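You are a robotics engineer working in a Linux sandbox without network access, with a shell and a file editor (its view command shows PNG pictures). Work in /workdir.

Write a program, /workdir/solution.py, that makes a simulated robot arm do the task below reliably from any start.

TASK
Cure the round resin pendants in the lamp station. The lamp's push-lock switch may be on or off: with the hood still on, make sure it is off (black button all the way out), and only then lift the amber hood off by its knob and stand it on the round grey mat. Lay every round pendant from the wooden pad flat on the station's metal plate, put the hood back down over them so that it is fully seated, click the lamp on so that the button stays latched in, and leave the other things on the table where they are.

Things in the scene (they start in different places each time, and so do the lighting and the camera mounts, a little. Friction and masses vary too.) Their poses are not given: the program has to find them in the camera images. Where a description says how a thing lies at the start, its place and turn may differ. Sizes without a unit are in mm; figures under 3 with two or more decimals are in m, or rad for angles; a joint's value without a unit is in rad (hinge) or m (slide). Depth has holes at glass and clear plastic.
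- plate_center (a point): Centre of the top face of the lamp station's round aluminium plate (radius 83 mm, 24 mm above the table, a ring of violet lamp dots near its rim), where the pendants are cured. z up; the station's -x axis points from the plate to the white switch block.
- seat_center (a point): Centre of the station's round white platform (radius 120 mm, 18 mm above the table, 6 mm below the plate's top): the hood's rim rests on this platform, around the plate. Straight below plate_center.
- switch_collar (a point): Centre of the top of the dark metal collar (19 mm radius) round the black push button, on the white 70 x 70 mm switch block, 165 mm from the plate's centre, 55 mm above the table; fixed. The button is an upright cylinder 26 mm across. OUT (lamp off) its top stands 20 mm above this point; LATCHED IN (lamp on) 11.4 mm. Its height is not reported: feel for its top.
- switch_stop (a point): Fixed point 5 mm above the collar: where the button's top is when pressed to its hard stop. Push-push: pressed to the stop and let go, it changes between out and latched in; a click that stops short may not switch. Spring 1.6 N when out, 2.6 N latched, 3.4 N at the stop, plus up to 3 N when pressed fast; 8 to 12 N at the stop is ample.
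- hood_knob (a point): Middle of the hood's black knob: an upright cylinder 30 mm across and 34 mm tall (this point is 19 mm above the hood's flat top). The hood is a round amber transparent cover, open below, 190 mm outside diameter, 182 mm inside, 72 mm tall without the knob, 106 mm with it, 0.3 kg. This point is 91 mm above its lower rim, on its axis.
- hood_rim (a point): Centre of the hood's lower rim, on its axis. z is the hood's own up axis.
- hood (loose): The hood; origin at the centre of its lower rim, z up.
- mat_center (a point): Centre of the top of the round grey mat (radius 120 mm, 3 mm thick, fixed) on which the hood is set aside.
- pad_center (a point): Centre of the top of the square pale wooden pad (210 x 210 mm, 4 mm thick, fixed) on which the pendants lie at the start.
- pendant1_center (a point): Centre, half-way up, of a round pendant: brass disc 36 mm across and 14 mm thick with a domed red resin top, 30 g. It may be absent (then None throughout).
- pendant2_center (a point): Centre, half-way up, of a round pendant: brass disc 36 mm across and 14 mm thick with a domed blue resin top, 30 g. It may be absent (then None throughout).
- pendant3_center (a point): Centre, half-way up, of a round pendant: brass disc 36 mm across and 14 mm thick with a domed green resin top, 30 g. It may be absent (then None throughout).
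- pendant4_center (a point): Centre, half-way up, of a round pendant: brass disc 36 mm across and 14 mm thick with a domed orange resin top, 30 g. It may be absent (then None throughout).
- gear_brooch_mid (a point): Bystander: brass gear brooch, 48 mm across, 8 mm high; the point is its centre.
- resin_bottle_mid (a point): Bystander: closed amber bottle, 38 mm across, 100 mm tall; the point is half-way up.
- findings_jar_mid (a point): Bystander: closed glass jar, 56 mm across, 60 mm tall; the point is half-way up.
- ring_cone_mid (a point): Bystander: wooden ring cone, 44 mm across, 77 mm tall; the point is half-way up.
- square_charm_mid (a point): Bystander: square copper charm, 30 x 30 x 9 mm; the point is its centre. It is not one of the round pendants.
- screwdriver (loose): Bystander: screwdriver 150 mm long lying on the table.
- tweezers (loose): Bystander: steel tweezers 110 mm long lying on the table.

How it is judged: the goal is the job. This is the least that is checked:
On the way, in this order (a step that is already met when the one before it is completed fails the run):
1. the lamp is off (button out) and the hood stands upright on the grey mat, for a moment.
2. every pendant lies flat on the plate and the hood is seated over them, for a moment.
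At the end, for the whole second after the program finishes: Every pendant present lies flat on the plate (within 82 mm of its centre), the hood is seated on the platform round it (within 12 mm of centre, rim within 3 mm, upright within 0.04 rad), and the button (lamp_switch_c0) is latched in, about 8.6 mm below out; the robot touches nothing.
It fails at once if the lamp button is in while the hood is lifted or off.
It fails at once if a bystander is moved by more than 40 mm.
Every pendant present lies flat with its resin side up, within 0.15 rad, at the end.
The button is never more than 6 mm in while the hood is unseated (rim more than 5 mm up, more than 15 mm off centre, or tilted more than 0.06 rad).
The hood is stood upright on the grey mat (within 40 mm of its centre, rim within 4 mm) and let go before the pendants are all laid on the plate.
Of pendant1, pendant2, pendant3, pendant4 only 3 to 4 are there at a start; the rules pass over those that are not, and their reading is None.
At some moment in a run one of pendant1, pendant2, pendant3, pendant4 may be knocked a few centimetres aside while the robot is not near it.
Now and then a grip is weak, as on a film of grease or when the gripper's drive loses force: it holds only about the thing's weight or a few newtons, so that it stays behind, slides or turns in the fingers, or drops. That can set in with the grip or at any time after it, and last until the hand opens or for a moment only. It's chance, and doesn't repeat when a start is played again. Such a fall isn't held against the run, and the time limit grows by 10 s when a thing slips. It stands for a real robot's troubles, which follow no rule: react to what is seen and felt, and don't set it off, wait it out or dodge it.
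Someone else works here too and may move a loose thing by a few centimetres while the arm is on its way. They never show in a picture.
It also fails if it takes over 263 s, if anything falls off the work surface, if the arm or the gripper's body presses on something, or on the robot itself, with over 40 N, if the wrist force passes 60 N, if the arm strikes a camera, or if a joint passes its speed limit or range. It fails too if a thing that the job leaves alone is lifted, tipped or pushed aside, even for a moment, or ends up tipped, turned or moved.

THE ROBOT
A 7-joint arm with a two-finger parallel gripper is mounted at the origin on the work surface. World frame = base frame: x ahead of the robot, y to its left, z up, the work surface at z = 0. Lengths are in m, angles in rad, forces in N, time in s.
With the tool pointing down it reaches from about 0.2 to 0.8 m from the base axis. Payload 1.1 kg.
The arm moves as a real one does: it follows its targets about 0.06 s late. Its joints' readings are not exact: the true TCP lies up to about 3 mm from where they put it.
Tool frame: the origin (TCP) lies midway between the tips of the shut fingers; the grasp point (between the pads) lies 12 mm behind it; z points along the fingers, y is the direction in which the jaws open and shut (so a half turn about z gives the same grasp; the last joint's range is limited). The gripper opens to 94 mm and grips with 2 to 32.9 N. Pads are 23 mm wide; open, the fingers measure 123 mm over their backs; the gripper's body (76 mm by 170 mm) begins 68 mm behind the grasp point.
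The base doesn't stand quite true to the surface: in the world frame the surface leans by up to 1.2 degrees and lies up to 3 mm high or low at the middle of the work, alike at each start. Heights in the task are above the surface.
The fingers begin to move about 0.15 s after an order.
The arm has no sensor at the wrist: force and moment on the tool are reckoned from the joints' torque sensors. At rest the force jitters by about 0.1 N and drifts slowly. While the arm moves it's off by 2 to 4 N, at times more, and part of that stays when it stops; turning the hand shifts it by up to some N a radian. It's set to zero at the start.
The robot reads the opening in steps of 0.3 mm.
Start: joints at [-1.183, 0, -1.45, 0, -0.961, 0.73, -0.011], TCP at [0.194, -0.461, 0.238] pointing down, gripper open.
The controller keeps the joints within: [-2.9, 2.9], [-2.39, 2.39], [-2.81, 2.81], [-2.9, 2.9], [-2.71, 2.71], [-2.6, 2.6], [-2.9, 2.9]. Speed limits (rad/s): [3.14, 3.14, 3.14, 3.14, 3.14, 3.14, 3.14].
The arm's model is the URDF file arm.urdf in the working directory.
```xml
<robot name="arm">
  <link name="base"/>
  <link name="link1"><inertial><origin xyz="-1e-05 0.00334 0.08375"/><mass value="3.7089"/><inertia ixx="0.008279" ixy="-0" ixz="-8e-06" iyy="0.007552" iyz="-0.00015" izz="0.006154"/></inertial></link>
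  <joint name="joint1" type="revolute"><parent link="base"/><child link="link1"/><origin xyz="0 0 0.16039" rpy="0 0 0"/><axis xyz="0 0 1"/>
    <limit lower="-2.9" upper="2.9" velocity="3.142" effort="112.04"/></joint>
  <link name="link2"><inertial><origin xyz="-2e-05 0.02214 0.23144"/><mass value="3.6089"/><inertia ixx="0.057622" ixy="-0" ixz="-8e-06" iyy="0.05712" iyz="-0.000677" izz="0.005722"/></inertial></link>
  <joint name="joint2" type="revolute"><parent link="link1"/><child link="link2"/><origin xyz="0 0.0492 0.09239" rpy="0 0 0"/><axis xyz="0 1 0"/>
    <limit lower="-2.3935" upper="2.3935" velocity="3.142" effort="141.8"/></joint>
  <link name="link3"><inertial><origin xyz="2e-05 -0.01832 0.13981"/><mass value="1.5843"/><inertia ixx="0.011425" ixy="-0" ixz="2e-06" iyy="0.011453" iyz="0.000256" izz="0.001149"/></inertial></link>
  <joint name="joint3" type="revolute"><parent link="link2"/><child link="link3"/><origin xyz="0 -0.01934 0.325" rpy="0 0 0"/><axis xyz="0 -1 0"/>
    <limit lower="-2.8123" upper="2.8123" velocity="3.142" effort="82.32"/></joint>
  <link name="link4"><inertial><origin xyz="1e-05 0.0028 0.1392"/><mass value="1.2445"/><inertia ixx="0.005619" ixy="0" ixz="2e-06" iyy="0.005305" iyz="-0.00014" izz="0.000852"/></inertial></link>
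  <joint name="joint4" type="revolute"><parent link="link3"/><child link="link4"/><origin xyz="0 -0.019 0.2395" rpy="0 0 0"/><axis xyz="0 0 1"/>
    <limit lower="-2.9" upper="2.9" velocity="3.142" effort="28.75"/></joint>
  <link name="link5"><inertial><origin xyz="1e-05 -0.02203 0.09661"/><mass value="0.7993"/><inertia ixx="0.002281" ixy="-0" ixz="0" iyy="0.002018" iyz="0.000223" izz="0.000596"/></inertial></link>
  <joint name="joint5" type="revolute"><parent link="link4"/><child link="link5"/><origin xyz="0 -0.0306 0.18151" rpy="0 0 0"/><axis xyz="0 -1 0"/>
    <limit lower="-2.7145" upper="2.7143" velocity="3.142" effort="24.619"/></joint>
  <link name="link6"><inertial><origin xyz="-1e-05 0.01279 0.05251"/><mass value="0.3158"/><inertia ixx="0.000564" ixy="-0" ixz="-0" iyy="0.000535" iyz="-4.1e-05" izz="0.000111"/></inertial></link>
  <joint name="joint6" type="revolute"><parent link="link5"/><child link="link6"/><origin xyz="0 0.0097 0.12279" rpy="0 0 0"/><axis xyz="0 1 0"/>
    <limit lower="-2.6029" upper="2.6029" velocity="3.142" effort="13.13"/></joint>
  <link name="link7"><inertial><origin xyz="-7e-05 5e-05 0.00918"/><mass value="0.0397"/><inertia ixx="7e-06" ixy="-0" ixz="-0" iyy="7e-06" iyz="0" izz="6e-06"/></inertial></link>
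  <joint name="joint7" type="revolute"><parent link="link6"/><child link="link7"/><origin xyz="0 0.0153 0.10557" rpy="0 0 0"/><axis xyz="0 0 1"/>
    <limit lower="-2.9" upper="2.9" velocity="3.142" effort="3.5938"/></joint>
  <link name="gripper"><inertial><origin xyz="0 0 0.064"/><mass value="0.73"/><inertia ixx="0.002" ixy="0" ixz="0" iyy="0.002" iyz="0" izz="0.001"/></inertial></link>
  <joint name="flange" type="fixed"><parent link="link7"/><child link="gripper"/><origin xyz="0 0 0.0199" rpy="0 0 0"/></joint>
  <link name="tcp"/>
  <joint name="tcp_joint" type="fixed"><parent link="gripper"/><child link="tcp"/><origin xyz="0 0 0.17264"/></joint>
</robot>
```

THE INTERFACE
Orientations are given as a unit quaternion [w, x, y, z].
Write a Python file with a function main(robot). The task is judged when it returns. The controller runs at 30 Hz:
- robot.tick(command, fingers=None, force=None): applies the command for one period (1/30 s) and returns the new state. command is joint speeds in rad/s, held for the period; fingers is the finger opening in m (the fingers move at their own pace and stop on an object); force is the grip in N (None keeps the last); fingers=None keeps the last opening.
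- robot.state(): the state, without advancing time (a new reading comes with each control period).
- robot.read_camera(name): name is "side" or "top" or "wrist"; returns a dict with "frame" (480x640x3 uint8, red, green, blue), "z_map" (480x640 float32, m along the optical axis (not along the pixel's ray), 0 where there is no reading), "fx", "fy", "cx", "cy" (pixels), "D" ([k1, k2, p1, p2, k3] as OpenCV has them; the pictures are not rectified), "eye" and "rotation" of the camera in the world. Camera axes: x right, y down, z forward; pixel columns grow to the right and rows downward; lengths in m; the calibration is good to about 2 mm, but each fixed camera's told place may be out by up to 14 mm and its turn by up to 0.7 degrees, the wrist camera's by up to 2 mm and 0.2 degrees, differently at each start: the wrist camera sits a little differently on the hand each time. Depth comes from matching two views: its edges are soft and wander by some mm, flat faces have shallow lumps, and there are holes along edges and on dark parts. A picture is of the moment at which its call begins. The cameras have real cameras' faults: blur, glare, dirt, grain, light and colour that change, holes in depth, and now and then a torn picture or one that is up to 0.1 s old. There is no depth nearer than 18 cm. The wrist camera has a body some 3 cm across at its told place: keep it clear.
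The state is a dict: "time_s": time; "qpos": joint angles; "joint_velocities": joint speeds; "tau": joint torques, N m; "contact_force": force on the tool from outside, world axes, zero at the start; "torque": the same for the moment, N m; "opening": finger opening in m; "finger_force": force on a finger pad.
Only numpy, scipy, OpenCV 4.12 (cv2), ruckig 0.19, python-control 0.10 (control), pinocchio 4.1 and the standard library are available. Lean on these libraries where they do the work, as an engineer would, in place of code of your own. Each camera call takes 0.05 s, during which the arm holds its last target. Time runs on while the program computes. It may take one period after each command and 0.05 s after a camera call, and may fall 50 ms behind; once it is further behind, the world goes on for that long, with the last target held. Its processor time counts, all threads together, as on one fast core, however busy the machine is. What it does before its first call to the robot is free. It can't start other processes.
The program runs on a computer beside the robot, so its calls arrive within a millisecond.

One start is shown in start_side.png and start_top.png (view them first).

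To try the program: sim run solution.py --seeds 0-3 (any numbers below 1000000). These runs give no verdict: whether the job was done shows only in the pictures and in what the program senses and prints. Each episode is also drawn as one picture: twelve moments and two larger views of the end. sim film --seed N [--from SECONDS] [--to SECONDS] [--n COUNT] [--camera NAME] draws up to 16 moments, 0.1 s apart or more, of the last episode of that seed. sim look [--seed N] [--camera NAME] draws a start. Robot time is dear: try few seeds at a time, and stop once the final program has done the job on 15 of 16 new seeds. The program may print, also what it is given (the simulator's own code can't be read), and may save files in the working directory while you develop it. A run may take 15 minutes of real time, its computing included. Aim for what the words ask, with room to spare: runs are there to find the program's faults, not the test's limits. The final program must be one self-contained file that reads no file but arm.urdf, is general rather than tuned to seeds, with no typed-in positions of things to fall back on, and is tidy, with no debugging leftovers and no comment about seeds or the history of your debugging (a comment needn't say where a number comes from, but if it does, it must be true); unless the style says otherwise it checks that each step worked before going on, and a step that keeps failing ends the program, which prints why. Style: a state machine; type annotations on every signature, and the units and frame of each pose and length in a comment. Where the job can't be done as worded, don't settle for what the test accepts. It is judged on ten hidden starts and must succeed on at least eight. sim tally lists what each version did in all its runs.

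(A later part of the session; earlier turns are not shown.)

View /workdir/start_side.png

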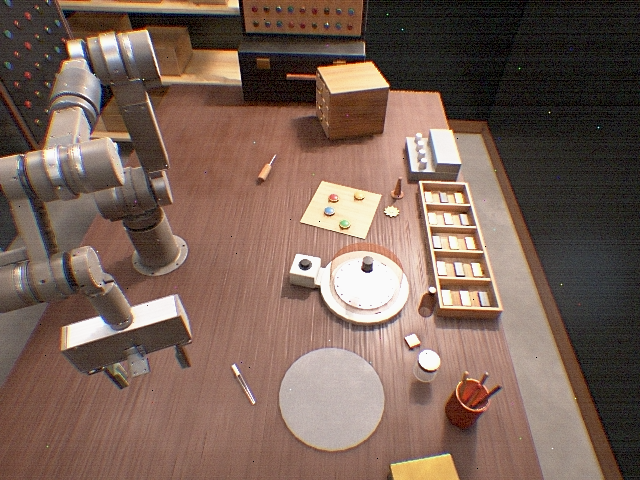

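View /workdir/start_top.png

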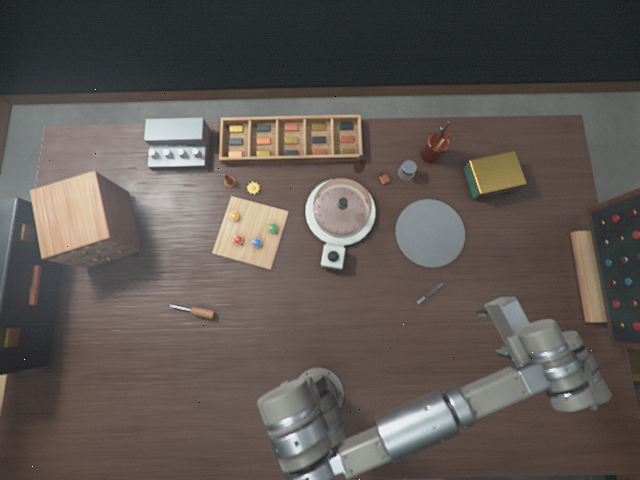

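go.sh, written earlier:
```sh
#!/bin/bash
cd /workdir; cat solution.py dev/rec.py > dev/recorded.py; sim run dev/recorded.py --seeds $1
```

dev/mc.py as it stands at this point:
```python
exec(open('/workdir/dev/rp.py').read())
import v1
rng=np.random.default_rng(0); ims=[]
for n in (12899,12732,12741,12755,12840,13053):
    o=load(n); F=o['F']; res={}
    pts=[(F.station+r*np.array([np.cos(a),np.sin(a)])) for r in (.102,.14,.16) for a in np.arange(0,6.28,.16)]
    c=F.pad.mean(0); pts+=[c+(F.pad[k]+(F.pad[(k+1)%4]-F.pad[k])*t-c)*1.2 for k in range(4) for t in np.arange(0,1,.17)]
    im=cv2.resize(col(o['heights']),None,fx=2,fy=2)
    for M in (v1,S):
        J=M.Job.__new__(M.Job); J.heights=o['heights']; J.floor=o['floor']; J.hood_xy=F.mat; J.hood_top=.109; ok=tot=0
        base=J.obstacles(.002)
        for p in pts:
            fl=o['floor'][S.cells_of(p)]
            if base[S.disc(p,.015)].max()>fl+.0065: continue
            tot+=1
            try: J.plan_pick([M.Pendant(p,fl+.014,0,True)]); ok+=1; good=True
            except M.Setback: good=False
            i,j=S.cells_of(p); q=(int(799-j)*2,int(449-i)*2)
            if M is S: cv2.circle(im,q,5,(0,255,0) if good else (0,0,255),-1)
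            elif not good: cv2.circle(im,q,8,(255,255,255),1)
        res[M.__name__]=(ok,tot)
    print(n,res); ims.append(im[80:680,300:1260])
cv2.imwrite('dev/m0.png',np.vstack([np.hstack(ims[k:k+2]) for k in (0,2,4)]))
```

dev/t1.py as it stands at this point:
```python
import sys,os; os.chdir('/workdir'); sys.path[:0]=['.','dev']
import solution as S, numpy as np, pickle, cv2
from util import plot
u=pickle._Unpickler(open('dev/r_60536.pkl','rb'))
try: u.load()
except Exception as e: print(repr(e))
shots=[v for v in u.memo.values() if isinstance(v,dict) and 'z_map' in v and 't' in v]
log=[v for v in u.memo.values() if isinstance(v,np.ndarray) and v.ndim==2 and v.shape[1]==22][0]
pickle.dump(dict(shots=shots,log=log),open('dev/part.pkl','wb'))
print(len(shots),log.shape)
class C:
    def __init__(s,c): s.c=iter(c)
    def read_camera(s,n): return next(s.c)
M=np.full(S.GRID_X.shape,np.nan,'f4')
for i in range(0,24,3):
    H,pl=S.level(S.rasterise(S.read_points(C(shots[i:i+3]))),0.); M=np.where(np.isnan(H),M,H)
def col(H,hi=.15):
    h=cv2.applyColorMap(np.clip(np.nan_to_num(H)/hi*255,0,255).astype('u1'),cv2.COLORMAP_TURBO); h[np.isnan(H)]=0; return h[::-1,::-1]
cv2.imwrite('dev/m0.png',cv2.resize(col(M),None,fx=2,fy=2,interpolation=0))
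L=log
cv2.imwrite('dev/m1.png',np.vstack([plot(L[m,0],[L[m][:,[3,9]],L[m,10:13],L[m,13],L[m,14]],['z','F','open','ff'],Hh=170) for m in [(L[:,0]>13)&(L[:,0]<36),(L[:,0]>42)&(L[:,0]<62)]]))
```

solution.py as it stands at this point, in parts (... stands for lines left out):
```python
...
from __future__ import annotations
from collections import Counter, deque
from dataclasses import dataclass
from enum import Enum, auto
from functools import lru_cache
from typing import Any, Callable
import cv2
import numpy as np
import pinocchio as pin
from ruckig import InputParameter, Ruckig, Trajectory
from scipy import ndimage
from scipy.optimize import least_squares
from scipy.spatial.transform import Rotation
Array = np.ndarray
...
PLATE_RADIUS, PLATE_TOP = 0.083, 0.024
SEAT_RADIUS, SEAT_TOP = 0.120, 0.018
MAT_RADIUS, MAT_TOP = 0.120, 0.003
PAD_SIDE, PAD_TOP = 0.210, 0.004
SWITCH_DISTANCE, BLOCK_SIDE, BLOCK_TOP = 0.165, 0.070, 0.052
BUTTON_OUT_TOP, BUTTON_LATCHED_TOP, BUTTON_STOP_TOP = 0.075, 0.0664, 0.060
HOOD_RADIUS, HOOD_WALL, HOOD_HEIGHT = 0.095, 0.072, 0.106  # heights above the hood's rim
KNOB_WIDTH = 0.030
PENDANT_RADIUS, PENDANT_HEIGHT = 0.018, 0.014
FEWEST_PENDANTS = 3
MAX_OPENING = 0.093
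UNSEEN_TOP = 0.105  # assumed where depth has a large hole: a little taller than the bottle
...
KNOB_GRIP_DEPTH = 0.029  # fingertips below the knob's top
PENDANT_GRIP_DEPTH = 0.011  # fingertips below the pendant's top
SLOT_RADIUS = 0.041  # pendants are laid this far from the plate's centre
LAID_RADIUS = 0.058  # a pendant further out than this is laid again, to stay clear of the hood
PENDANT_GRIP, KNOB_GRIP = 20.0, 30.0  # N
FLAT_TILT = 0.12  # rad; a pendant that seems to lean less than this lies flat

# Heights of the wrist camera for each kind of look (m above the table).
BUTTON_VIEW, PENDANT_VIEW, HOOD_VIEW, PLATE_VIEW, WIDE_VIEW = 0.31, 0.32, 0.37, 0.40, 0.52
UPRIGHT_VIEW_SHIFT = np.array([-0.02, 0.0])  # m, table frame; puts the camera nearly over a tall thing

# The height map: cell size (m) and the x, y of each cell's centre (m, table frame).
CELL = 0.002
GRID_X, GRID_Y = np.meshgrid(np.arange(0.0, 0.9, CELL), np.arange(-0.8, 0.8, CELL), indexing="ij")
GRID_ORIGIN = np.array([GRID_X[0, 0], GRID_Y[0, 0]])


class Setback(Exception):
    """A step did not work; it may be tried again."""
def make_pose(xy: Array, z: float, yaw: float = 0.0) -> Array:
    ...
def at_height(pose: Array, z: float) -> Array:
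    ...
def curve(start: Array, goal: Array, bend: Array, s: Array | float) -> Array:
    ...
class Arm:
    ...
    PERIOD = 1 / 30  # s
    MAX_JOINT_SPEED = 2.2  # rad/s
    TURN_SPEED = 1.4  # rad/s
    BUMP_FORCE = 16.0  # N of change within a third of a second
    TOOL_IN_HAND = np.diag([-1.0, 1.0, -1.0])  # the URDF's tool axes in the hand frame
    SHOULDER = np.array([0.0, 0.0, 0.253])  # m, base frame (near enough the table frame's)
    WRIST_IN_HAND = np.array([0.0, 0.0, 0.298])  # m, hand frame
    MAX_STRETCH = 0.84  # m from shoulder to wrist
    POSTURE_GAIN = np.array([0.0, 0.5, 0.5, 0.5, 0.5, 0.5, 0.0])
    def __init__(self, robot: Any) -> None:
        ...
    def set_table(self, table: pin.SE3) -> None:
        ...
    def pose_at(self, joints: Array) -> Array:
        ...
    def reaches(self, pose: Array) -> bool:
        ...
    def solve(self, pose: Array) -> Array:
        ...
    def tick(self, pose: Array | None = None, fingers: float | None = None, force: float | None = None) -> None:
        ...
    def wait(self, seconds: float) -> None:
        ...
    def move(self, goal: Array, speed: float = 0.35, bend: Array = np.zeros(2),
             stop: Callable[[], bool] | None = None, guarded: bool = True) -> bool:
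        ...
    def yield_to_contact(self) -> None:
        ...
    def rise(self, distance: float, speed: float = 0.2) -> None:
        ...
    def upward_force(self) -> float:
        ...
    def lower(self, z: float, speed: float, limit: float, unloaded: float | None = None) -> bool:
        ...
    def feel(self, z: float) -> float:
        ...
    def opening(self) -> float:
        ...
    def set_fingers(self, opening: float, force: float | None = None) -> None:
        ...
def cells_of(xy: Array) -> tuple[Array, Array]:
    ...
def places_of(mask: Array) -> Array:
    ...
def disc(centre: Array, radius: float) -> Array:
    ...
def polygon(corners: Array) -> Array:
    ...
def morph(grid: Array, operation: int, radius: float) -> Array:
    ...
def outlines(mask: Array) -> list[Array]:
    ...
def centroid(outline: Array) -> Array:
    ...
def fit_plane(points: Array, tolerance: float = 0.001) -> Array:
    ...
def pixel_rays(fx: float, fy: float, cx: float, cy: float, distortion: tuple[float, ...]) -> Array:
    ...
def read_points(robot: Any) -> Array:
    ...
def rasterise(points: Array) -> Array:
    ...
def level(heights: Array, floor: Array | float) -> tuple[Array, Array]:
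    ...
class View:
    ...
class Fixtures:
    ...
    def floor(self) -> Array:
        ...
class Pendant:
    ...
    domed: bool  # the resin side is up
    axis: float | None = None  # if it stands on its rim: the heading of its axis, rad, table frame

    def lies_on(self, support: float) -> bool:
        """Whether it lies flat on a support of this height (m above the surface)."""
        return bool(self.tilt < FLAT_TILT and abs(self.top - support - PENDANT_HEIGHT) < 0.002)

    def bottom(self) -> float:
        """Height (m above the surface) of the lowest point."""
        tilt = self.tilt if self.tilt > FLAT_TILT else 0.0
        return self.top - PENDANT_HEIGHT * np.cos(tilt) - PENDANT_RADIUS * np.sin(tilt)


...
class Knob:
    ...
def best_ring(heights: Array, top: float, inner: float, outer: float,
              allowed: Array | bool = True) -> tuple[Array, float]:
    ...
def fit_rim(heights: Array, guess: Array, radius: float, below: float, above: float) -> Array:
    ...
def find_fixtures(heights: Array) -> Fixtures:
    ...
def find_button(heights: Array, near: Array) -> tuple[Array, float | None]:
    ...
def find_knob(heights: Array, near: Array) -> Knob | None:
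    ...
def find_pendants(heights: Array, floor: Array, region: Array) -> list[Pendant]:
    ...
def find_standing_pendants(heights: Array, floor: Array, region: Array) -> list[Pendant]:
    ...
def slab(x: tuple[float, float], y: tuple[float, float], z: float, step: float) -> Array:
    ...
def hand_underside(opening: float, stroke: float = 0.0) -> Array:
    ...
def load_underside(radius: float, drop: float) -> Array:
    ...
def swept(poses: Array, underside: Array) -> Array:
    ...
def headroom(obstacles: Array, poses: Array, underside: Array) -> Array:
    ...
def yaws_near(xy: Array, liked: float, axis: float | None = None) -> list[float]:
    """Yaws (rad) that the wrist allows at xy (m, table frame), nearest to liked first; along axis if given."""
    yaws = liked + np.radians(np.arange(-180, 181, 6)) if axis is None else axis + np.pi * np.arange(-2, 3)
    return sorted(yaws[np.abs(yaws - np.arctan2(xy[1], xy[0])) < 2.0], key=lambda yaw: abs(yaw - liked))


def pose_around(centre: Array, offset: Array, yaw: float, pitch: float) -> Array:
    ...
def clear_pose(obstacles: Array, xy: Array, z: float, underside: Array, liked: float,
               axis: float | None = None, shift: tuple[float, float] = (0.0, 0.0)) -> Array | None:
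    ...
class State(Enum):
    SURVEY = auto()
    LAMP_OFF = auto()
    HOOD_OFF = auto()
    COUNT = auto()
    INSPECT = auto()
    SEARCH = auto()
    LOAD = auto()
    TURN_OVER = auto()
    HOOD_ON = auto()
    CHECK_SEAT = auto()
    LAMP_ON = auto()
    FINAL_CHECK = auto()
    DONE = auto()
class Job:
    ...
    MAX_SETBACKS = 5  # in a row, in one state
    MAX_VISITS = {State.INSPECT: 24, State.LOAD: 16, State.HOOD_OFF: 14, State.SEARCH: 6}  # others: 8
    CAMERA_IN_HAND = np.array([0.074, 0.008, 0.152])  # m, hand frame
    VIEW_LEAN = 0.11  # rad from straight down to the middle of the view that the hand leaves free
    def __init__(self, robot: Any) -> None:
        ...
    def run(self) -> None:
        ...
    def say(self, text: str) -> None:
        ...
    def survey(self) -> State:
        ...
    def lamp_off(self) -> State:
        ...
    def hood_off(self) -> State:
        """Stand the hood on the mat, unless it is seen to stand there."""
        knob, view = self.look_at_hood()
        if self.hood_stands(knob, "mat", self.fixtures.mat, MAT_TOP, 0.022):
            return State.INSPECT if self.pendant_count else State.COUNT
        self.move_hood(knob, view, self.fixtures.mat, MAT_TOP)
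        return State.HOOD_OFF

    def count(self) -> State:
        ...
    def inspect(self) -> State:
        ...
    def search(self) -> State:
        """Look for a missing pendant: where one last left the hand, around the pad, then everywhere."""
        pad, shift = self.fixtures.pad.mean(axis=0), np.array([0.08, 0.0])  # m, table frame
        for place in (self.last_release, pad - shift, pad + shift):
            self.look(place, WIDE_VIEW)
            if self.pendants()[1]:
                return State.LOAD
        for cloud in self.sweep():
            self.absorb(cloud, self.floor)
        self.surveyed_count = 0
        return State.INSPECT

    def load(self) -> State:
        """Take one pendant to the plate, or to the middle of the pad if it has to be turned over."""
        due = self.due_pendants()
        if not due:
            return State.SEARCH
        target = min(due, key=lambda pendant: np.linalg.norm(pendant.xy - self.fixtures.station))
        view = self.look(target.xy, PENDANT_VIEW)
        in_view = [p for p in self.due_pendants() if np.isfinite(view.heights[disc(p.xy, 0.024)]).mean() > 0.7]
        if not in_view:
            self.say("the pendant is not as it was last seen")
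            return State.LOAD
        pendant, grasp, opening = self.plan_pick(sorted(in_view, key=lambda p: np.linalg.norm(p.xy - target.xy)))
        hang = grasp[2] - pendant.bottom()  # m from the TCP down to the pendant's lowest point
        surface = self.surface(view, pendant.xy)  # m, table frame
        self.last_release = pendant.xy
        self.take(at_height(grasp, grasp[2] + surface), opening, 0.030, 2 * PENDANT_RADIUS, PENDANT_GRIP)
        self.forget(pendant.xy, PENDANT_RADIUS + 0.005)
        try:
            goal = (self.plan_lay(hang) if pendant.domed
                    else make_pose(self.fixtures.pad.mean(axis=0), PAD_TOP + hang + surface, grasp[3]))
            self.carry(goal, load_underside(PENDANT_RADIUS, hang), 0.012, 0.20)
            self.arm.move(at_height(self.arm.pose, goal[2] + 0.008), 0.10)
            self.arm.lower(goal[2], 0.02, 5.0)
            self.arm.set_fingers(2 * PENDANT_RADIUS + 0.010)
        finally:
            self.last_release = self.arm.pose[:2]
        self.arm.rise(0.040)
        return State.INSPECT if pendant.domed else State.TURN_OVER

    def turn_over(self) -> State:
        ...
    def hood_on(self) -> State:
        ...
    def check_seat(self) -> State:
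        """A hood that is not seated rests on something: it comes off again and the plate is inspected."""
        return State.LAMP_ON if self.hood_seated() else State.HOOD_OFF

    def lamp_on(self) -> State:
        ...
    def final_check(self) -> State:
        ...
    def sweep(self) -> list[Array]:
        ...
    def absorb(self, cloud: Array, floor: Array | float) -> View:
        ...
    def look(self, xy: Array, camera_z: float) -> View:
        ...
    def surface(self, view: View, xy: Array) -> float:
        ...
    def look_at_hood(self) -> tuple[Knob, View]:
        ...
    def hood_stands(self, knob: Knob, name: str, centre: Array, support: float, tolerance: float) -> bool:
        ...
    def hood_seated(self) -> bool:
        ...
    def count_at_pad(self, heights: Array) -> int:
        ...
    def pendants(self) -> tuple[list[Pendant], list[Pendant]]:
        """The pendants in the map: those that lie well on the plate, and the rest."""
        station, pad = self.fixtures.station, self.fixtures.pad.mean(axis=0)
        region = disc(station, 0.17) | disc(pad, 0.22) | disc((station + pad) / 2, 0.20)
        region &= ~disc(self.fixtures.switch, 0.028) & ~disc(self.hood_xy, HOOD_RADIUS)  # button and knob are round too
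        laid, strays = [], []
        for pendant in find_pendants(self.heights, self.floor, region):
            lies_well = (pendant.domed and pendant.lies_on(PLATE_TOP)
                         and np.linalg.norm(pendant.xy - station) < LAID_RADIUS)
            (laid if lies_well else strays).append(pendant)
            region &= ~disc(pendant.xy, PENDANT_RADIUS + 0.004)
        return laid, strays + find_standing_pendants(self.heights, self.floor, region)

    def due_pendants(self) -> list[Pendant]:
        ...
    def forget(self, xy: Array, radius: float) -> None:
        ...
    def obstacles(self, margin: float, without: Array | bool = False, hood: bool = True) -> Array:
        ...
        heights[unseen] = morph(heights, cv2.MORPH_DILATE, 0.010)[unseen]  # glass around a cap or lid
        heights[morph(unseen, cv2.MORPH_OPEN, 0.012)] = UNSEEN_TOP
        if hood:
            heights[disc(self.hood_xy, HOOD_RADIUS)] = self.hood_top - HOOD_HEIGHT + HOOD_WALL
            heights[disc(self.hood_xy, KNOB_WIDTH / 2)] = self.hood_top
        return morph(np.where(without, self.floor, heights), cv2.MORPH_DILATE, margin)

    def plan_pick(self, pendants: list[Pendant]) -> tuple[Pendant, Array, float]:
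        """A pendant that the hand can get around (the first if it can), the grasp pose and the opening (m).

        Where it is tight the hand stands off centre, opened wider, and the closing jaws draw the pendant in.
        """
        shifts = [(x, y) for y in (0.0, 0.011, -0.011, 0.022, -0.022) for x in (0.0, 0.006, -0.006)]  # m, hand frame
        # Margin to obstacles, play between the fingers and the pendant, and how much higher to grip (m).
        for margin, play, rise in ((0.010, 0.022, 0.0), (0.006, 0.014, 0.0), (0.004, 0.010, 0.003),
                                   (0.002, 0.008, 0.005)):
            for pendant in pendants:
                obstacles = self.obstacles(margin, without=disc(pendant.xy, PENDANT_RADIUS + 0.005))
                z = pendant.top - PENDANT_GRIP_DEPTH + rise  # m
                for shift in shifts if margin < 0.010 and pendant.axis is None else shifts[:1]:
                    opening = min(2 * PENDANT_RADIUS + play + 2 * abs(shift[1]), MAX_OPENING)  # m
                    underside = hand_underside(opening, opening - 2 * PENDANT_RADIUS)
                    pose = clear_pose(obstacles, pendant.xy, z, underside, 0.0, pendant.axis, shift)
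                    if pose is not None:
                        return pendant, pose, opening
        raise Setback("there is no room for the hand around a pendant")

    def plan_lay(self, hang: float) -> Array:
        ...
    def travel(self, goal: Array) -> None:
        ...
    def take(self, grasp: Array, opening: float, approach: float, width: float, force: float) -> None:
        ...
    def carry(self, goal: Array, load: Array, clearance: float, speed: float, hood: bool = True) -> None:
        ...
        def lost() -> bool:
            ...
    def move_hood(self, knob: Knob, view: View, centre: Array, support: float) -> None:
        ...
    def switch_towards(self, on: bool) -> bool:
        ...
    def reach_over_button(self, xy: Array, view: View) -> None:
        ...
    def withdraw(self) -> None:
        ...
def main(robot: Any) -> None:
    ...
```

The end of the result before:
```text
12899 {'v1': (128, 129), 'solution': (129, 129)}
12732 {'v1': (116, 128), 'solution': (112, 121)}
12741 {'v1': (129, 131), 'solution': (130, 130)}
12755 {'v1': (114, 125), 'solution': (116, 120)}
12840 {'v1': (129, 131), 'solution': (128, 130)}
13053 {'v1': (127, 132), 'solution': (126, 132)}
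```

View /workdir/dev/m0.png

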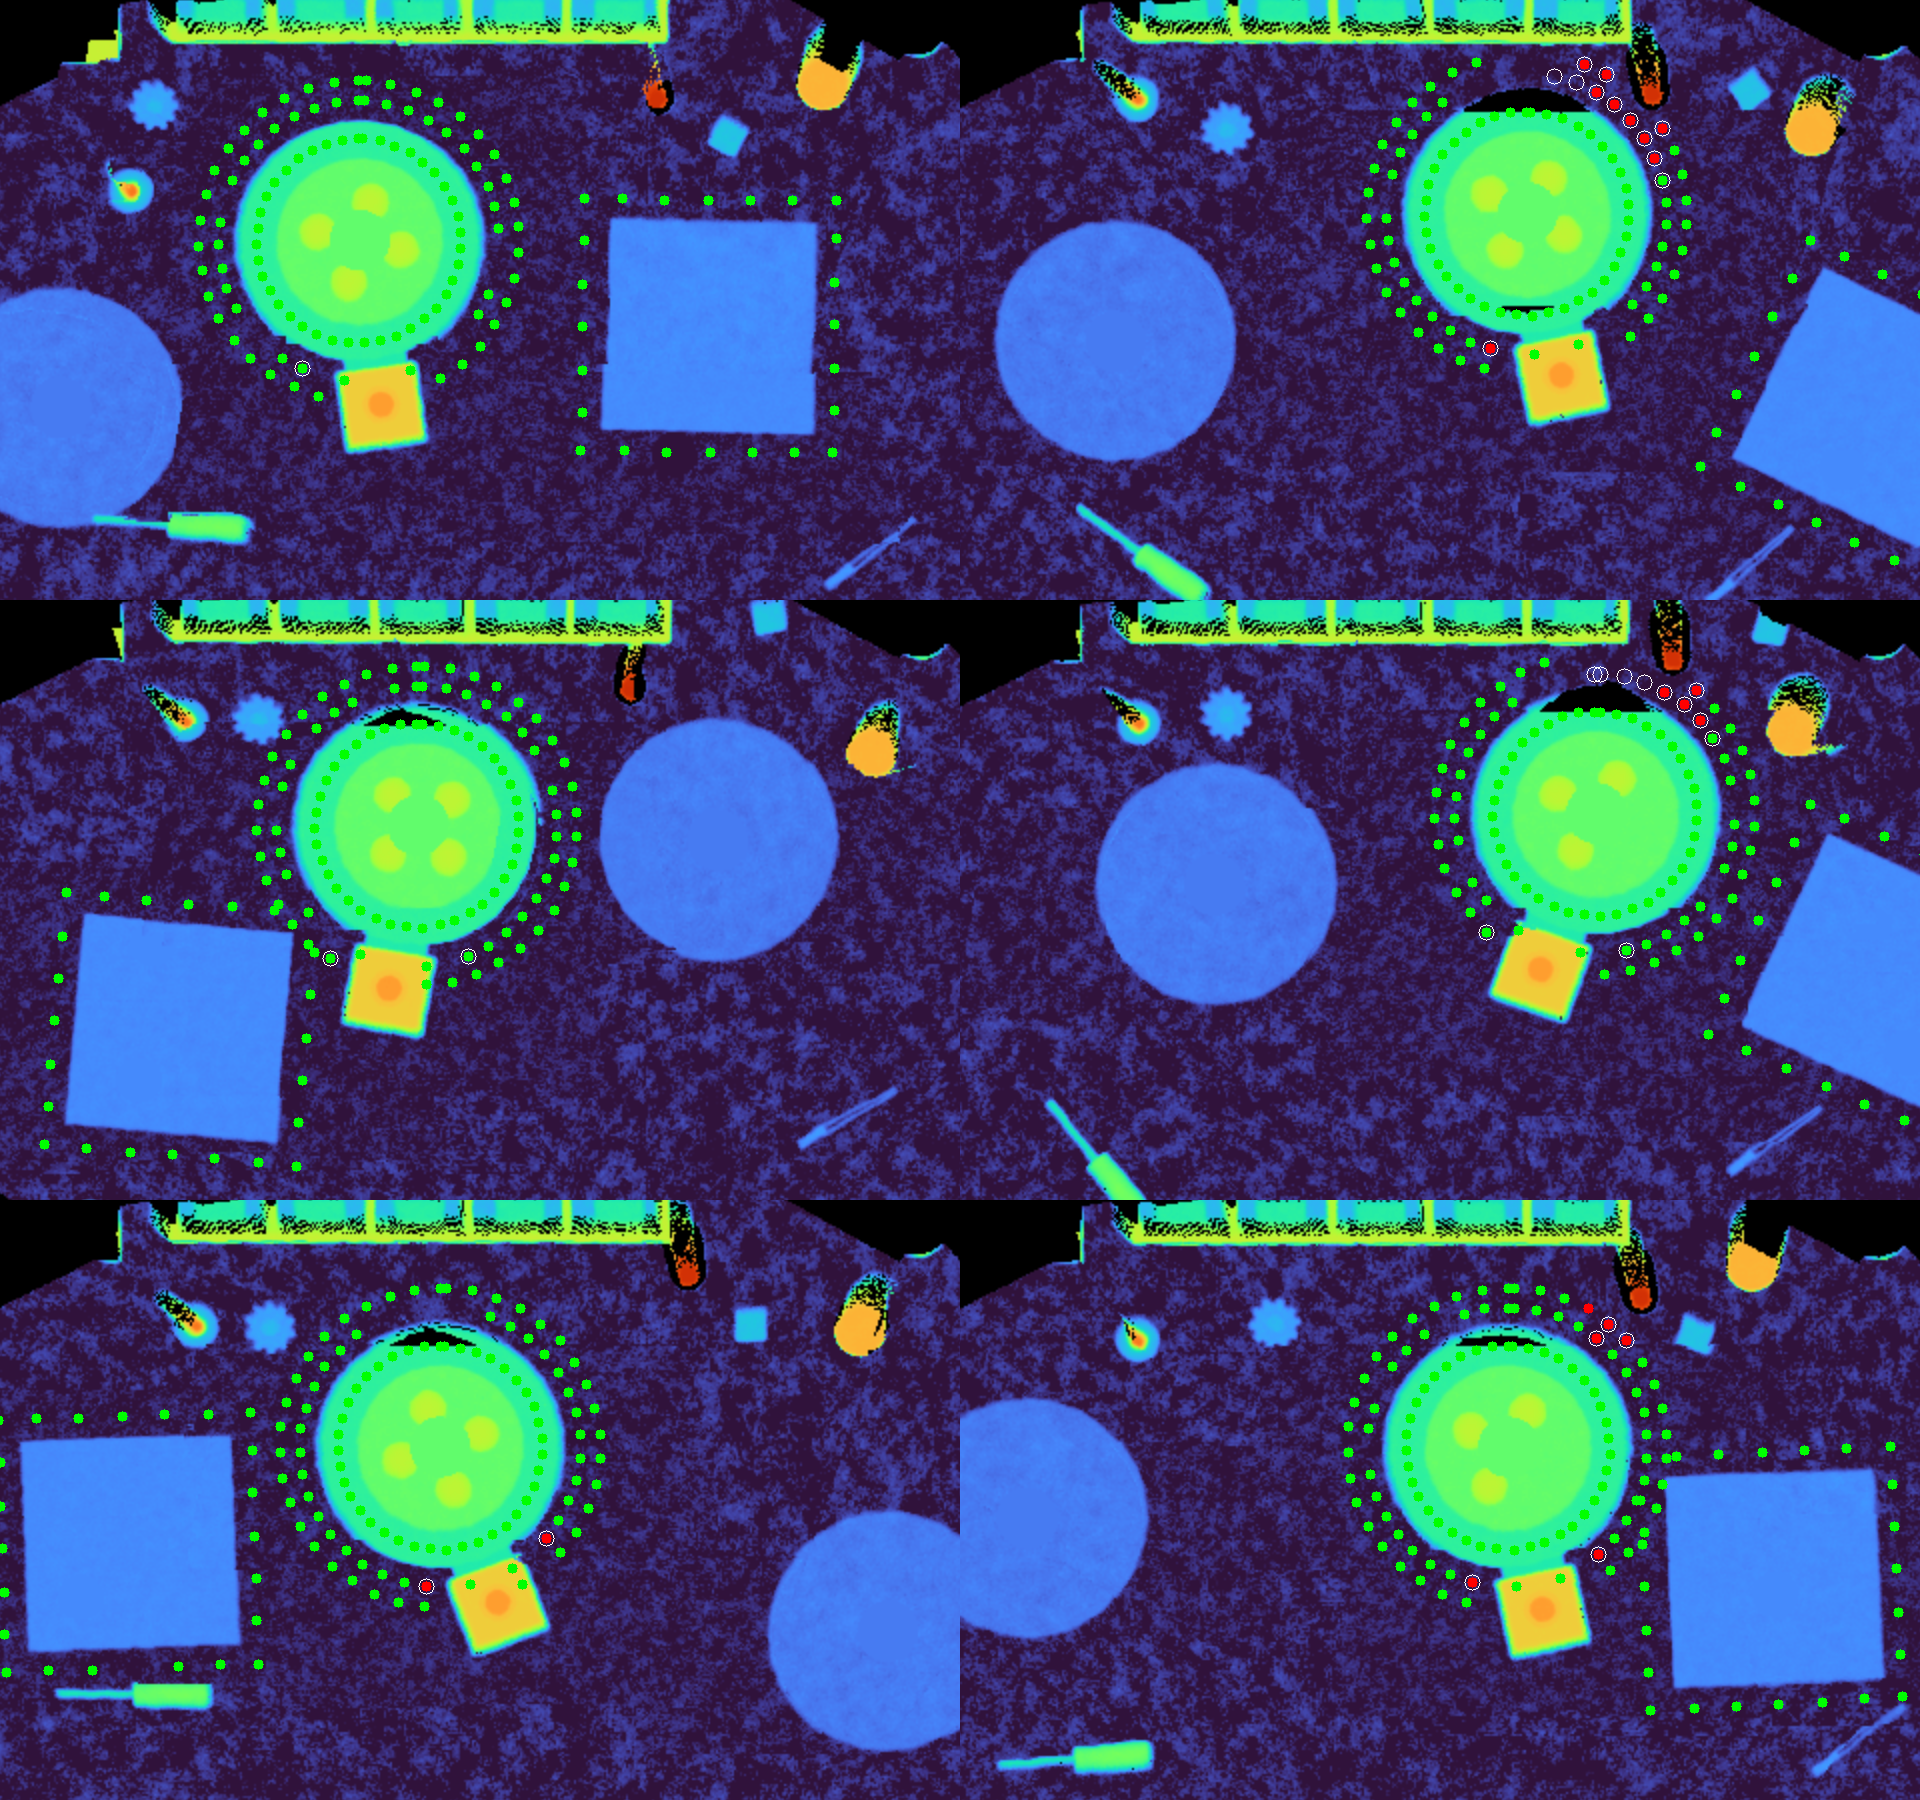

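```bash
cd /workdir; python3 - <<'E'
exec(open('dev/rp.py').read())
o=load(12899); M=np.full(S.GRID_X.shape,np.nan,'f4')
for i in range(7):
    H=view(o,i,0.)[0]; M=np.where(np.isnan(H),M,H)
for name,H in (('survey',M),('end',o['heights'])):
    m=(H-o['floor']>.0035)&S.disc(np.array([.29,.33]),.09); p=S.places_of(m); print(name,p.mean(0).round(4),p[:,1].max().round(3),np.linalg.norm(p-o['F'].mat,axis=1).min().round(3))
s=open('solution.py').read()
def rep(a,b):
    global s
    assert s.count(a)==1,(s.count(a),a); s=s.replace(a,b)
rep('self.move_hood(knob, view, self.fixtures.mat, MAT_TOP)','self.move_hood(knob, view, self.plan_hood_spot(), MAT_TOP)')
rep('''    def plan_pick(''','''    def plan_hood_spot(self) -> Array:
        """Where on the mat to stand the hood (m, table frame): its centre, unless something lies over its edge."""
        free = ~(self.heights > self.floor + MAT_TOP + 0.0005) | disc(self.hood_xy, 0.04)
        room = cv2.distanceTransform(free.astype(np.uint8), cv2.DIST_L2, cv2.DIST_MASK_PRECISE) * CELL  # m
        spots = places_of(disc(self.fixtures.mat, 0.015))
        off_centre = np.linalg.norm(spots - self.fixtures.mat, axis=1)  # m
        return spots[np.argmax(room[cells_of(spots)].clip(max=HOOD_RADIUS + 0.02) - 0.2 * off_centre)]

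    def plan_pick(''')
rep('''        """A hood that is not seated rests on something: it comes off again and the plate is inspected."""
        return State.LAMP_ON if self.hood_seated() else State.HOOD_OFF
''','''        """The hood comes off again if it rests on something, or if a pendant was knocked out meanwhile."""
        if not self.hood_seated():
            return State.HOOD_OFF
        for side in (1, -1):
            self.look(self.fixtures.station + side * WIDE_VIEW_SHIFT, WIDE_VIEW)
        if any(pendant.lies_on(self.floor[cells_of(pendant.xy)]) for pendant in self.pendants()[1]):
            self.say("a pendant lies outside the hood")
            return State.HOOD_OFF
        return State.LAMP_ON
''')
rep('''        pad, shift = self.fixtures.pad.mean(axis=0), np.array([0.08, 0.0])  # m, table frame
        for place in (self.last_release, pad - shift, pad + shift):
''','''        pad = self.fixtures.pad.mean(axis=0)  # m, table frame
        for place in (self.last_release, pad - WIDE_VIEW_SHIFT, pad + WIDE_VIEW_SHIFT):
''')
rep('''
# The height map: cell''','''WIDE_VIEW_SHIFT = np.array([0.08, 0.0])  # m, table frame; a wide view to either side covers a thing's surroundings

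# The height map: cell''')
rep('region = disc(station, 0.17) |','region = disc(station, 0.22) |')
open('solution.py','w').write(s)
import importlib; importlib.reload(S)
for n in (12899,12732,12741,12755,12840,13053):
    o=load(n); M=np.full(S.GRID_X.shape,np.nan,'f4')
    for i in range(7):
        H=view(o,i,0.)[0]; M=np.where(np.isnan(H),M,H)
    J=S.Job.__new__(S.Job); J.heights=M; J.floor=o['floor']; J.fixtures=o['F']; J.hood_xy=o['F'].station
    print(n,((J.plan_hood_spot()-o['F'].mat)*1e3).round(1),[(p.xy.round(2).tolist(),p.axis) for p in J.pendants()[1]])
    # every single view: anything taken for a standing pendant?
    for i in range(len(o['shots'])//3):
        J.heights=view(o,i)[0]; J.hood_xy=np.zeros(2)
        bad=[(p.xy.round(3).tolist(),round(p.top,3),round(p.tilt,2),p.axis) for p in J.pendants()[1] if not p.domed or p.tilt>.12]
        if bad: print('   ',i,round(o['shots'][3*i]['t'],1),bad)
E
pyflakes solution.py; awk 'length>120{print FILENAME": "FNR}' solution.py
```

```bash
cd /workdir; dev/go.sh 1000
```

```text
survey [0.2936 0.3087] 0.404 0.113
end [0.2931 0.3044] 0.406 0.113
12899 [2.6 0.6] [([0.54, -0.27], None), ([0.47, -0.26], None), ([0.55, -0.17], None), ([0.42, -0.15], None)]
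    34 119.1 [([0.661, 0.117], 0.038, 0.15, None)]
    35 120.5 [([0.664, 0.118], 0.037, 0.2, None)]
12732 [0.3 1. ] [([0.35, -0.38], None), ([0.46, -0.48], None), ([0.46, -0.39], None), ([0.41, -0.35], None)]
12741 [ 0.9 -0.1] [([0.41, 0.26], None), ([0.34, 0.36], None), ([0.35, 0.28], None), ([0.46, 0.38], None)]
12755 [-0.8 -0.1] [([0.49, -0.41], None), ([0.4, -0.35], None), ([0.37, -0.45], None)]
12840 [0.1 0.8] [([0.42, 0.42], None), ([0.46, 0.33], None), ([0.55, 0.32], None), ([0.49, 0.41], None)]
13053 [-1.   0.1] [([0.41, -0.31], None), ([0.42, -0.39], None), ([0.5, -0.29], None)]
    19 71.5 [([0.456, -0.164], 0.014, 0.04, None)]
    20 73.2 [([0.457, -0.162], 0.014, 0.0, None)]
    21 81.6 [([0.439, -0.312], 0.018, 0.0, None)]
    22 90.4 [([0.434, -0.314], 0.022, 1.57, 0.005304463346945898)]
```

```text
seed 1000: ran (104.85 s, 2.05 s of it while the program computed)
  peaks (forces smoothed over 0.04 s; joint_speed as a share of its limit): {'wrist_N': 11.62, 'joint_speed': 0.52}; upsets: ['pendant2 knocked at 54.0 s']
  printed:
    [ 10.8 s] station [ 0.611 -0.052], switch [ 0.449 -0.015], mat [ 0.483 -0.311], pad [0.494 0.274]
    [ 17.4 s] button top at 65.7 mm: the lamp is on
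    [ 22.3 s] button top at 74.9 mm: the lamp is off
    [ 23.7 s] the hood is 286.5 mm from the mat's centre and 14.9 mm above it
    [ 34.2 s] the hood is 1.0 mm from the mat's centre and -0.0 mm above it
    [ 36.9 s] 3 pendants seen on the pad, 3 in the survey
    [ 38.8 s] 0 laid, 3 to go
    [ 44.0 s] LOAD: the load slipped out of the fingers
    [ 46.6 s] 0 laid, 2 to go
    [ 57.9 s] 1 laid, 2 to go
    [ 68.9 s] 2 laid, 1 to go
    [ 79.2 s] 3 laid, 0 to go
    [ 91.4 s] the hood is 2.3 mm from the seat's centre and -0.1 mm above it
    [ 96.1 s] button top at 75.0 mm: the lamp is off
    [101.7 s] button top at 65.8 mm: the lamp is on
    [103.2 s] the hood is 2.7 mm from the seat's centre and -0.1 mm above it
    [103.2 s] DONE: 3 pendants on the plate, hood seated, lamp on
    dev/r_12875.pkl
seed 1000 drawn, picture: /workdir/pics/film_20_1000.png
1 run
```

```bash
cd /workdir; python3 - <<'E'
r=open('dev/rec.py').read()
r=r.replace("    job=[]\n","""    job=[]
    pl=Job.plan_lay; pp=Job.plan_pick; st={'n':0}
    def plan_lay(s,h):
        if st['n']==0 and len(s.pendants()[0])==2:
            st['n']=1; return make_pose(np.array([.634,-.193]),.032,1.3)
        return pl(s,h)
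    def plan_pick(s,P):
        r=pp(s,P); print('pick',r[0].xy.round(3),r[1].round(3),r[2]); return r
    Job.plan_lay=plan_lay; Job.plan_pick=plan_pick
""")
open('dev/injected.py','w').write(open('solution.py').read()+r)
E
sim run dev/injected.py --seeds 1000
```

```text
seed 1000: ran (92.71 s, 1.41 s of it while the program computed)
  peaks (forces smoothed over 0.04 s; joint_speed as a share of its limit): {'wrist_N': 11.24, 'joint_speed': 0.52}; upsets: ['pendant2 knocked at 53.9 s']
  printed:
    [ 10.7 s] station [ 0.61  -0.052], switch [ 0.449 -0.014], mat [ 0.483 -0.311], pad [0.494 0.273]
    [ 16.9 s] button top at 65.7 mm: the lamp is on
    [ 21.9 s] button top at 74.9 mm: the lamp is off
    [ 23.4 s] the hood is 286.6 mm from the mat's centre and 14.9 mm above it
    [ 33.8 s] the hood is 1.2 mm from the mat's centre and -0.1 mm above it
    [ 36.5 s] 3 pendants seen on the pad, 3 in the survey
    [ 38.4 s] 0 laid, 3 to go
    pick [0.539 0.221] [0.539 0.221 0.007 0.    0.    0.   ] 0.057999999999999996
    [ 48.9 s] 1 laid, 2 to go
    pick [0.468 0.276] [0.468 0.276 0.007 0.    0.    0.   ] 0.057999999999999996
    [ 59.8 s] 1 laid, 2 to go
    pick [0.567 0.327] [0.567 0.327 0.007 0.    0.    0.   ] 0.057999999999999996
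    [ 71.4 s] 2 laid, 1 to go
    [ 72.9 s] LOAD: there is no room for the hand around a pendant
    [ 75.7 s] 2 laid, 1 to go
    [ 77.1 s] LOAD: there is no room for the hand around a pendant
    [ 79.8 s] 2 laid, 1 to go
    [ 81.3 s] LOAD: there is no room for the hand around a pendant
    [ 84.1 s] 2 laid, 1 to go
    [ 85.6 s] LOAD: there is no room for the hand around a pendant
    [ 88.3 s] 2 laid, 1 to go
    [ 89.7 s] LOAD: there is no room for the hand around a pendant
    [ 91.2 s] GAVE UP: LOAD keeps failing: there is no room for the hand around a pendant
    dev/r_12875.pkl
seed 1000 drawn, picture: /workdir/pics/film_21_1000.png
1 run
```

```bash
cd /workdir; cp dev/r_12875.pkl dev/r_tight.pkl; cat > dev/t2.py <<'E'
exec(open('/workdir/dev/rp.py').read())
o=load('tight'); F=o['F']
J=S.Job.__new__(S.Job); J.heights=o['heights']; J.floor=o['floor']; J.hood_xy=F.mat; J.hood_top=.109; J.fixtures=F
p=J.pendants()[1][0]; print(p, np.linalg.norm(p.xy-F.station))
ob=J.obstacles(.002,without=S.disc(p.xy,.023)); i,j=S.cells_of(p.xy)
cr=lambda H:cv2.resize(col(H[i-70:i+70,j-70:j+70]),None,fx=6,fy=6,interpolation=0)
cv2.imwrite('dev/m0.png',np.hstack([cr(o['heights']),cr(ob)]))
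for yaw in np.arange(-2.2,1.8,.2):
    ps=S.make_pose(p.xy,.008,yaw)[None]; u=S.hand_underside(.044,.008)
    print(round(yaw,1),[round(S.headroom(ob,ps,u[m])[0]*1e3) for m in (u[:,2]==0,u[:,2]>0)])
E
python3 dev/t2.py
```

View /workdir/dev/m0.png

```text
Pendant(xy=array([ 0.64402151, -0.18543728]), top=0.018, tilt=1.5707963267948966, domed=False, axis=1.9157604413615492) 0.136174472405291
-2.2 [-10, -20]
-2.0 [-10, -20]
-1.8 [-10, -20]
-1.6 [-10, -20]
-1.4 [8, -20]
-1.2 [8, -20]
-1.0 [-10, -20]
-0.8 [-10, -20]
-0.6 [-10, 38]
-0.4 [-10, -12]
-0.2 [-10, 38]
0.0 [-10, 38]
0.2 [-10, 38]
0.4 [-10, 38]
0.6 [-10, 42]
0.8 [-10, -20]
1.0 [-10, -20]
1.2 [-10, -20]
1.4 [-10, -20]
1.6 [-10, -20]
```

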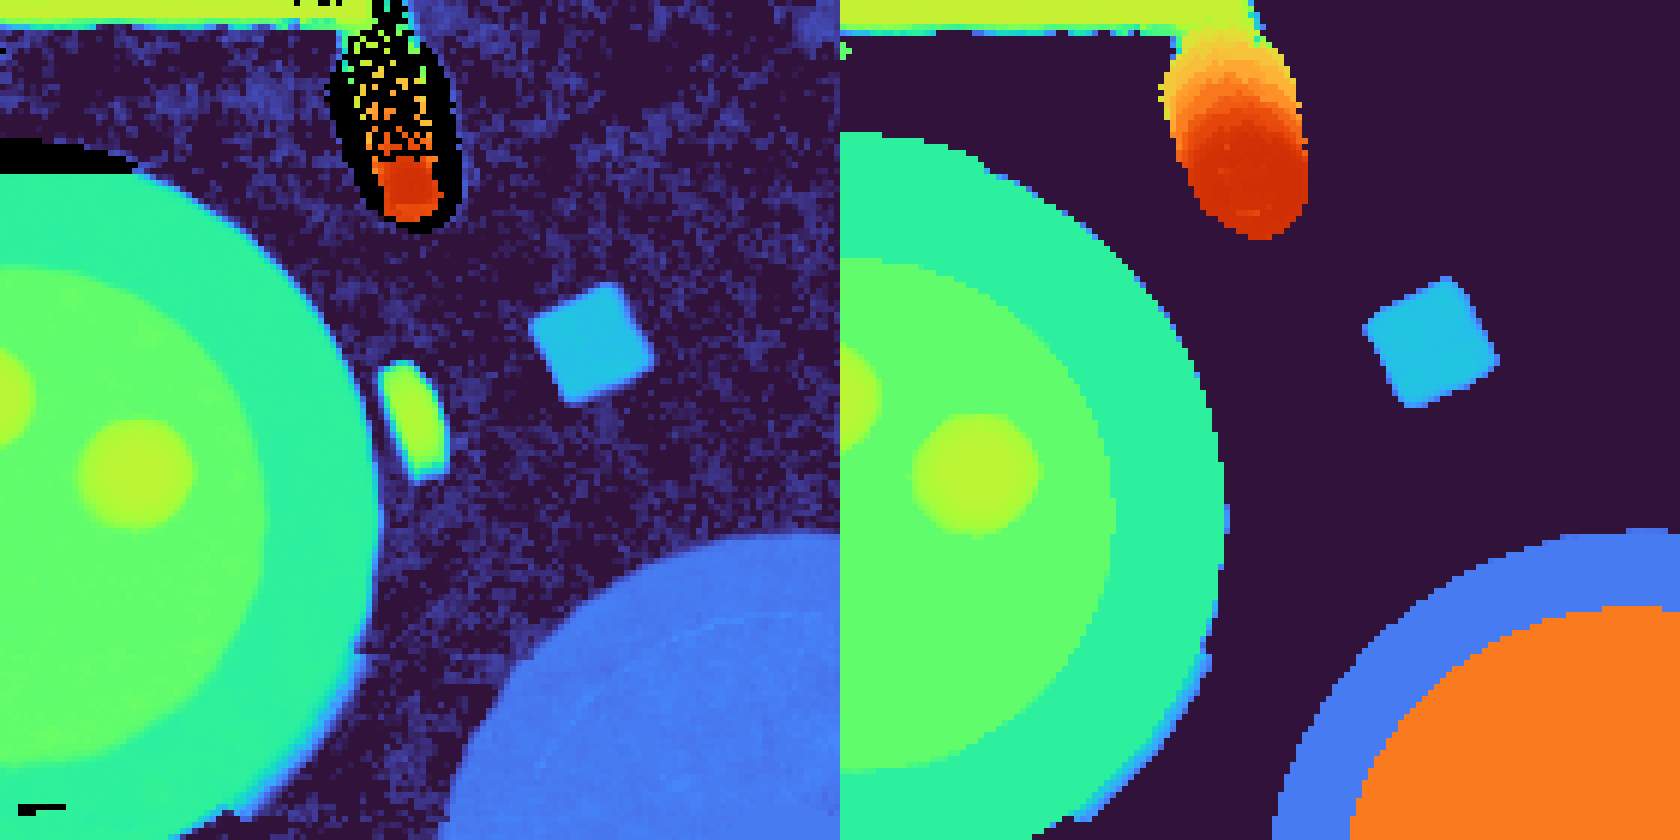

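```bash
cd /workdir; python3 - <<'E'
s=open('solution.py').read()
def rep(a,b):
    global s
    assert s.count(a)==1,(s.count(a),a); s=s.replace(a,b)
rep('''    def bottom(self)''','''    def grip(self) -> tuple[float, float, float | None]:
        """How to pick it up: width (m), fingertip height (m above the surface), and the yaw (rad) if it matters."""
        if self.axis is None:
            return 2 * PENDANT_RADIUS, self.top - PENDANT_GRIP_DEPTH, None
        return PENDANT_HEIGHT, self.top + 0.002, self.axis + np.pi / 2  # by the upper half of its faces

    def bottom(self)''')
rep('''                z = pendant.top - PENDANT_GRIP_DEPTH + rise  # m
                for shift in shifts if margin < 0.010 and pendant.axis is None else shifts[:1]:
                    opening = min(2 * PENDANT_RADIUS + play + 2 * abs(shift[1]), MAX_OPENING)  # m
                    underside = hand_underside(opening, opening - 2 * PENDANT_RADIUS)
                    pose = clear_pose(obstacles, pendant.xy, z, underside, 0.0, pendant.axis, shift)
''','''                width, z, yaw = pendant.grip()
                for shift in shifts if margin < 0.010 and yaw is None else shifts[:1]:
                    opening = min(width + play + 2 * abs(shift[1]), MAX_OPENING)  # m
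                    underside = hand_underside(opening, opening - width)
                    pose = clear_pose(obstacles, pendant.xy, z + rise, underside, 0.0, yaw, shift)
''')
rep('''        self.take(at_height(grasp, grasp[2] + surface), opening, 0.030, 2 * PENDANT_RADIUS, PENDANT_GRIP)
''','''        width = pendant.grip()[0]  # m
        self.take(at_height(grasp, grasp[2] + surface), opening, 0.030, width, PENDANT_GRIP)
''')
rep('''            goal = (self.plan_lay(hang) if pendant.domed
                    else make_pose(self.fixtures.pad.mean(axis=0), PAD_TOP + hang + surface, grasp[3]))
''','''            if pendant.domed:
                goal = self.plan_lay(hang)
            else:  # jaws along x: a standing pendant then faces the way it is best tipped
                pad = self.fixtures.pad.mean(axis=0)  # m, table frame
                goal = make_pose(pad, PAD_TOP + hang + surface, yaws_near(pad, grasp[3], np.pi / 2)[0])
''')
rep('self.arm.set_fingers(2 * PENDANT_RADIUS + 0.010)','self.arm.set_fingers(width + 0.010)')
rep('axis + np.pi * np.arange(-2, 3)','axis + np.pi * np.arange(-3, 3)')
open('solution.py','w').write(s)
E
pyflakes solution.py; awk 'length>120{print FILENAME": "FNR}' solution.py; python3 - <<'E'
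exec(open('/workdir/dev/rp.py').read())
o=load('tight'); F=o['F']
J=S.Job.__new__(S.Job); J.heights=o['heights']; J.floor=o['floor']; J.hood_xy=F.mat; J.hood_top=.109; J.fixtures=F
p=J.pendants()[1][0]; print(J.plan_pick([p])[1:])
J.forget(p.xy,.025)
for xy in [(.636,-.192),(.645,-.19),(.63,-.192),(.655,-.186)]:
    try: print(xy,J.plan_pick([S.Pendant(np.array(xy),.014,0,True)])[1:])
    except S.Setback as e: print(xy,e)
r=open('dev/rec.py').read()
r=r.replace("    job=[]\n","""    job=[]
    pl=Job.plan_lay; pp=Job.plan_pick; st={'n':0}
    def plan_lay(s,h):
        if st['n']==0 and len(s.pendants()[0])==2:
            st['n']=1; return make_pose(np.array([.636,-.194]),.029,1.3)
        return pl(s,h)
    def plan_pick(s,P):
        r=pp(s,P); print('pick',r[0].xy.round(3),r[0].domed,r[0].axis,r[1].round(3),r[2]); return r
    Job.plan_lay=plan_lay; Job.plan_pick=plan_pick
""")
open('dev/injected.py','w').write(open('solution.py').read()+r)
E
sim run dev/injected.py --seeds 1000
```

```text
(array([ 0.64402151, -0.18543728,  0.023     ,  0.34496411,  0.        ,
        0.        ]), 0.024)
(0.636, -0.192) (array([ 0.61507676, -0.19879837,  0.006     , -1.25663706,  0.        ,
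        0.        ]), 0.09)
(0.645, -0.19) there is no room for the hand around a pendant
(0.63, -0.192) (array([ 0.60907676, -0.19879837,  0.006     , -1.25663706,  0.        ,
        0.        ]), 0.09)
(0.655, -0.186) there is no room for the hand around a pendant
seed 1000: ran (141.28 s, 1.57 s of it while the program computed)
  peaks (forces smoothed over 0.04 s; joint_speed as a share of its limit): {'wrist_N': 11.17, 'joint_speed': 0.52}; upsets: ['pendant2 knocked at 53.9 s']
  printed:
    [ 10.6 s] station [ 0.611 -0.052], switch [ 0.449 -0.015], mat [ 0.483 -0.311], pad [0.494 0.274]
    [ 16.9 s] button top at 65.7 mm: the lamp is on
    [ 21.9 s] button top at 74.9 mm: the lamp is off
    [ 23.4 s] the hood is 286.6 mm from the mat's centre and 14.9 mm above it
    [ 33.8 s] the hood is 1.1 mm from the mat's centre and -0.1 mm above it
    [ 36.5 s] 3 pendants seen on the pad, 3 in the survey
    [ 38.5 s] 0 laid, 3 to go
    pick [0.539 0.22 ] True None [0.539 0.22  0.007 0.    0.    0.   ] 0.057999999999999996
    [ 49.0 s] 1 laid, 2 to go
    pick [0.468 0.277] True None [0.468 0.277 0.007 0.    0.    0.   ] 0.057999999999999996
    [ 59.9 s] 1 laid, 2 to go
    pick [0.567 0.326] True None [0.567 0.326 0.007 0.    0.    0.   ] 0.057999999999999996
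    [ 71.5 s] 2 laid, 1 to go
    pick [ 0.648 -0.188] False 1.5451067253536066 [ 0.648 -0.188  0.023 -0.026  0.     0.   ] 0.024
    [ 83.8 s] turning a pendant that stands on its rim
    pick [0.485 0.271] True None [0.485 0.271 0.007 0.    0.    0.   ] 0.057999999999999996
    [104.3 s] 2 laid, 1 to go
    pick [ 0.635 -0.196] True None [ 0.614 -0.202  0.006 -1.257  0.     0.   ] 0.09
    [115.3 s] 3 laid, 0 to go
    [127.9 s] the hood is 2.9 mm from the seat's centre and -0.1 mm above it
    [132.6 s] button top at 75.0 mm: the lamp is off
    [138.1 s] button top at 65.8 mm: the lamp is on
    [139.6 s] the hood is 3.1 mm from the seat's centre and -0.1 mm above it
    [139.6 s] DONE: 3 pendants on the plate, hood seated, lamp on
    dev/r_12875.pkl
seed 1000 drawn, picture: /workdir/pics/film_22_1000.png
1 run
```

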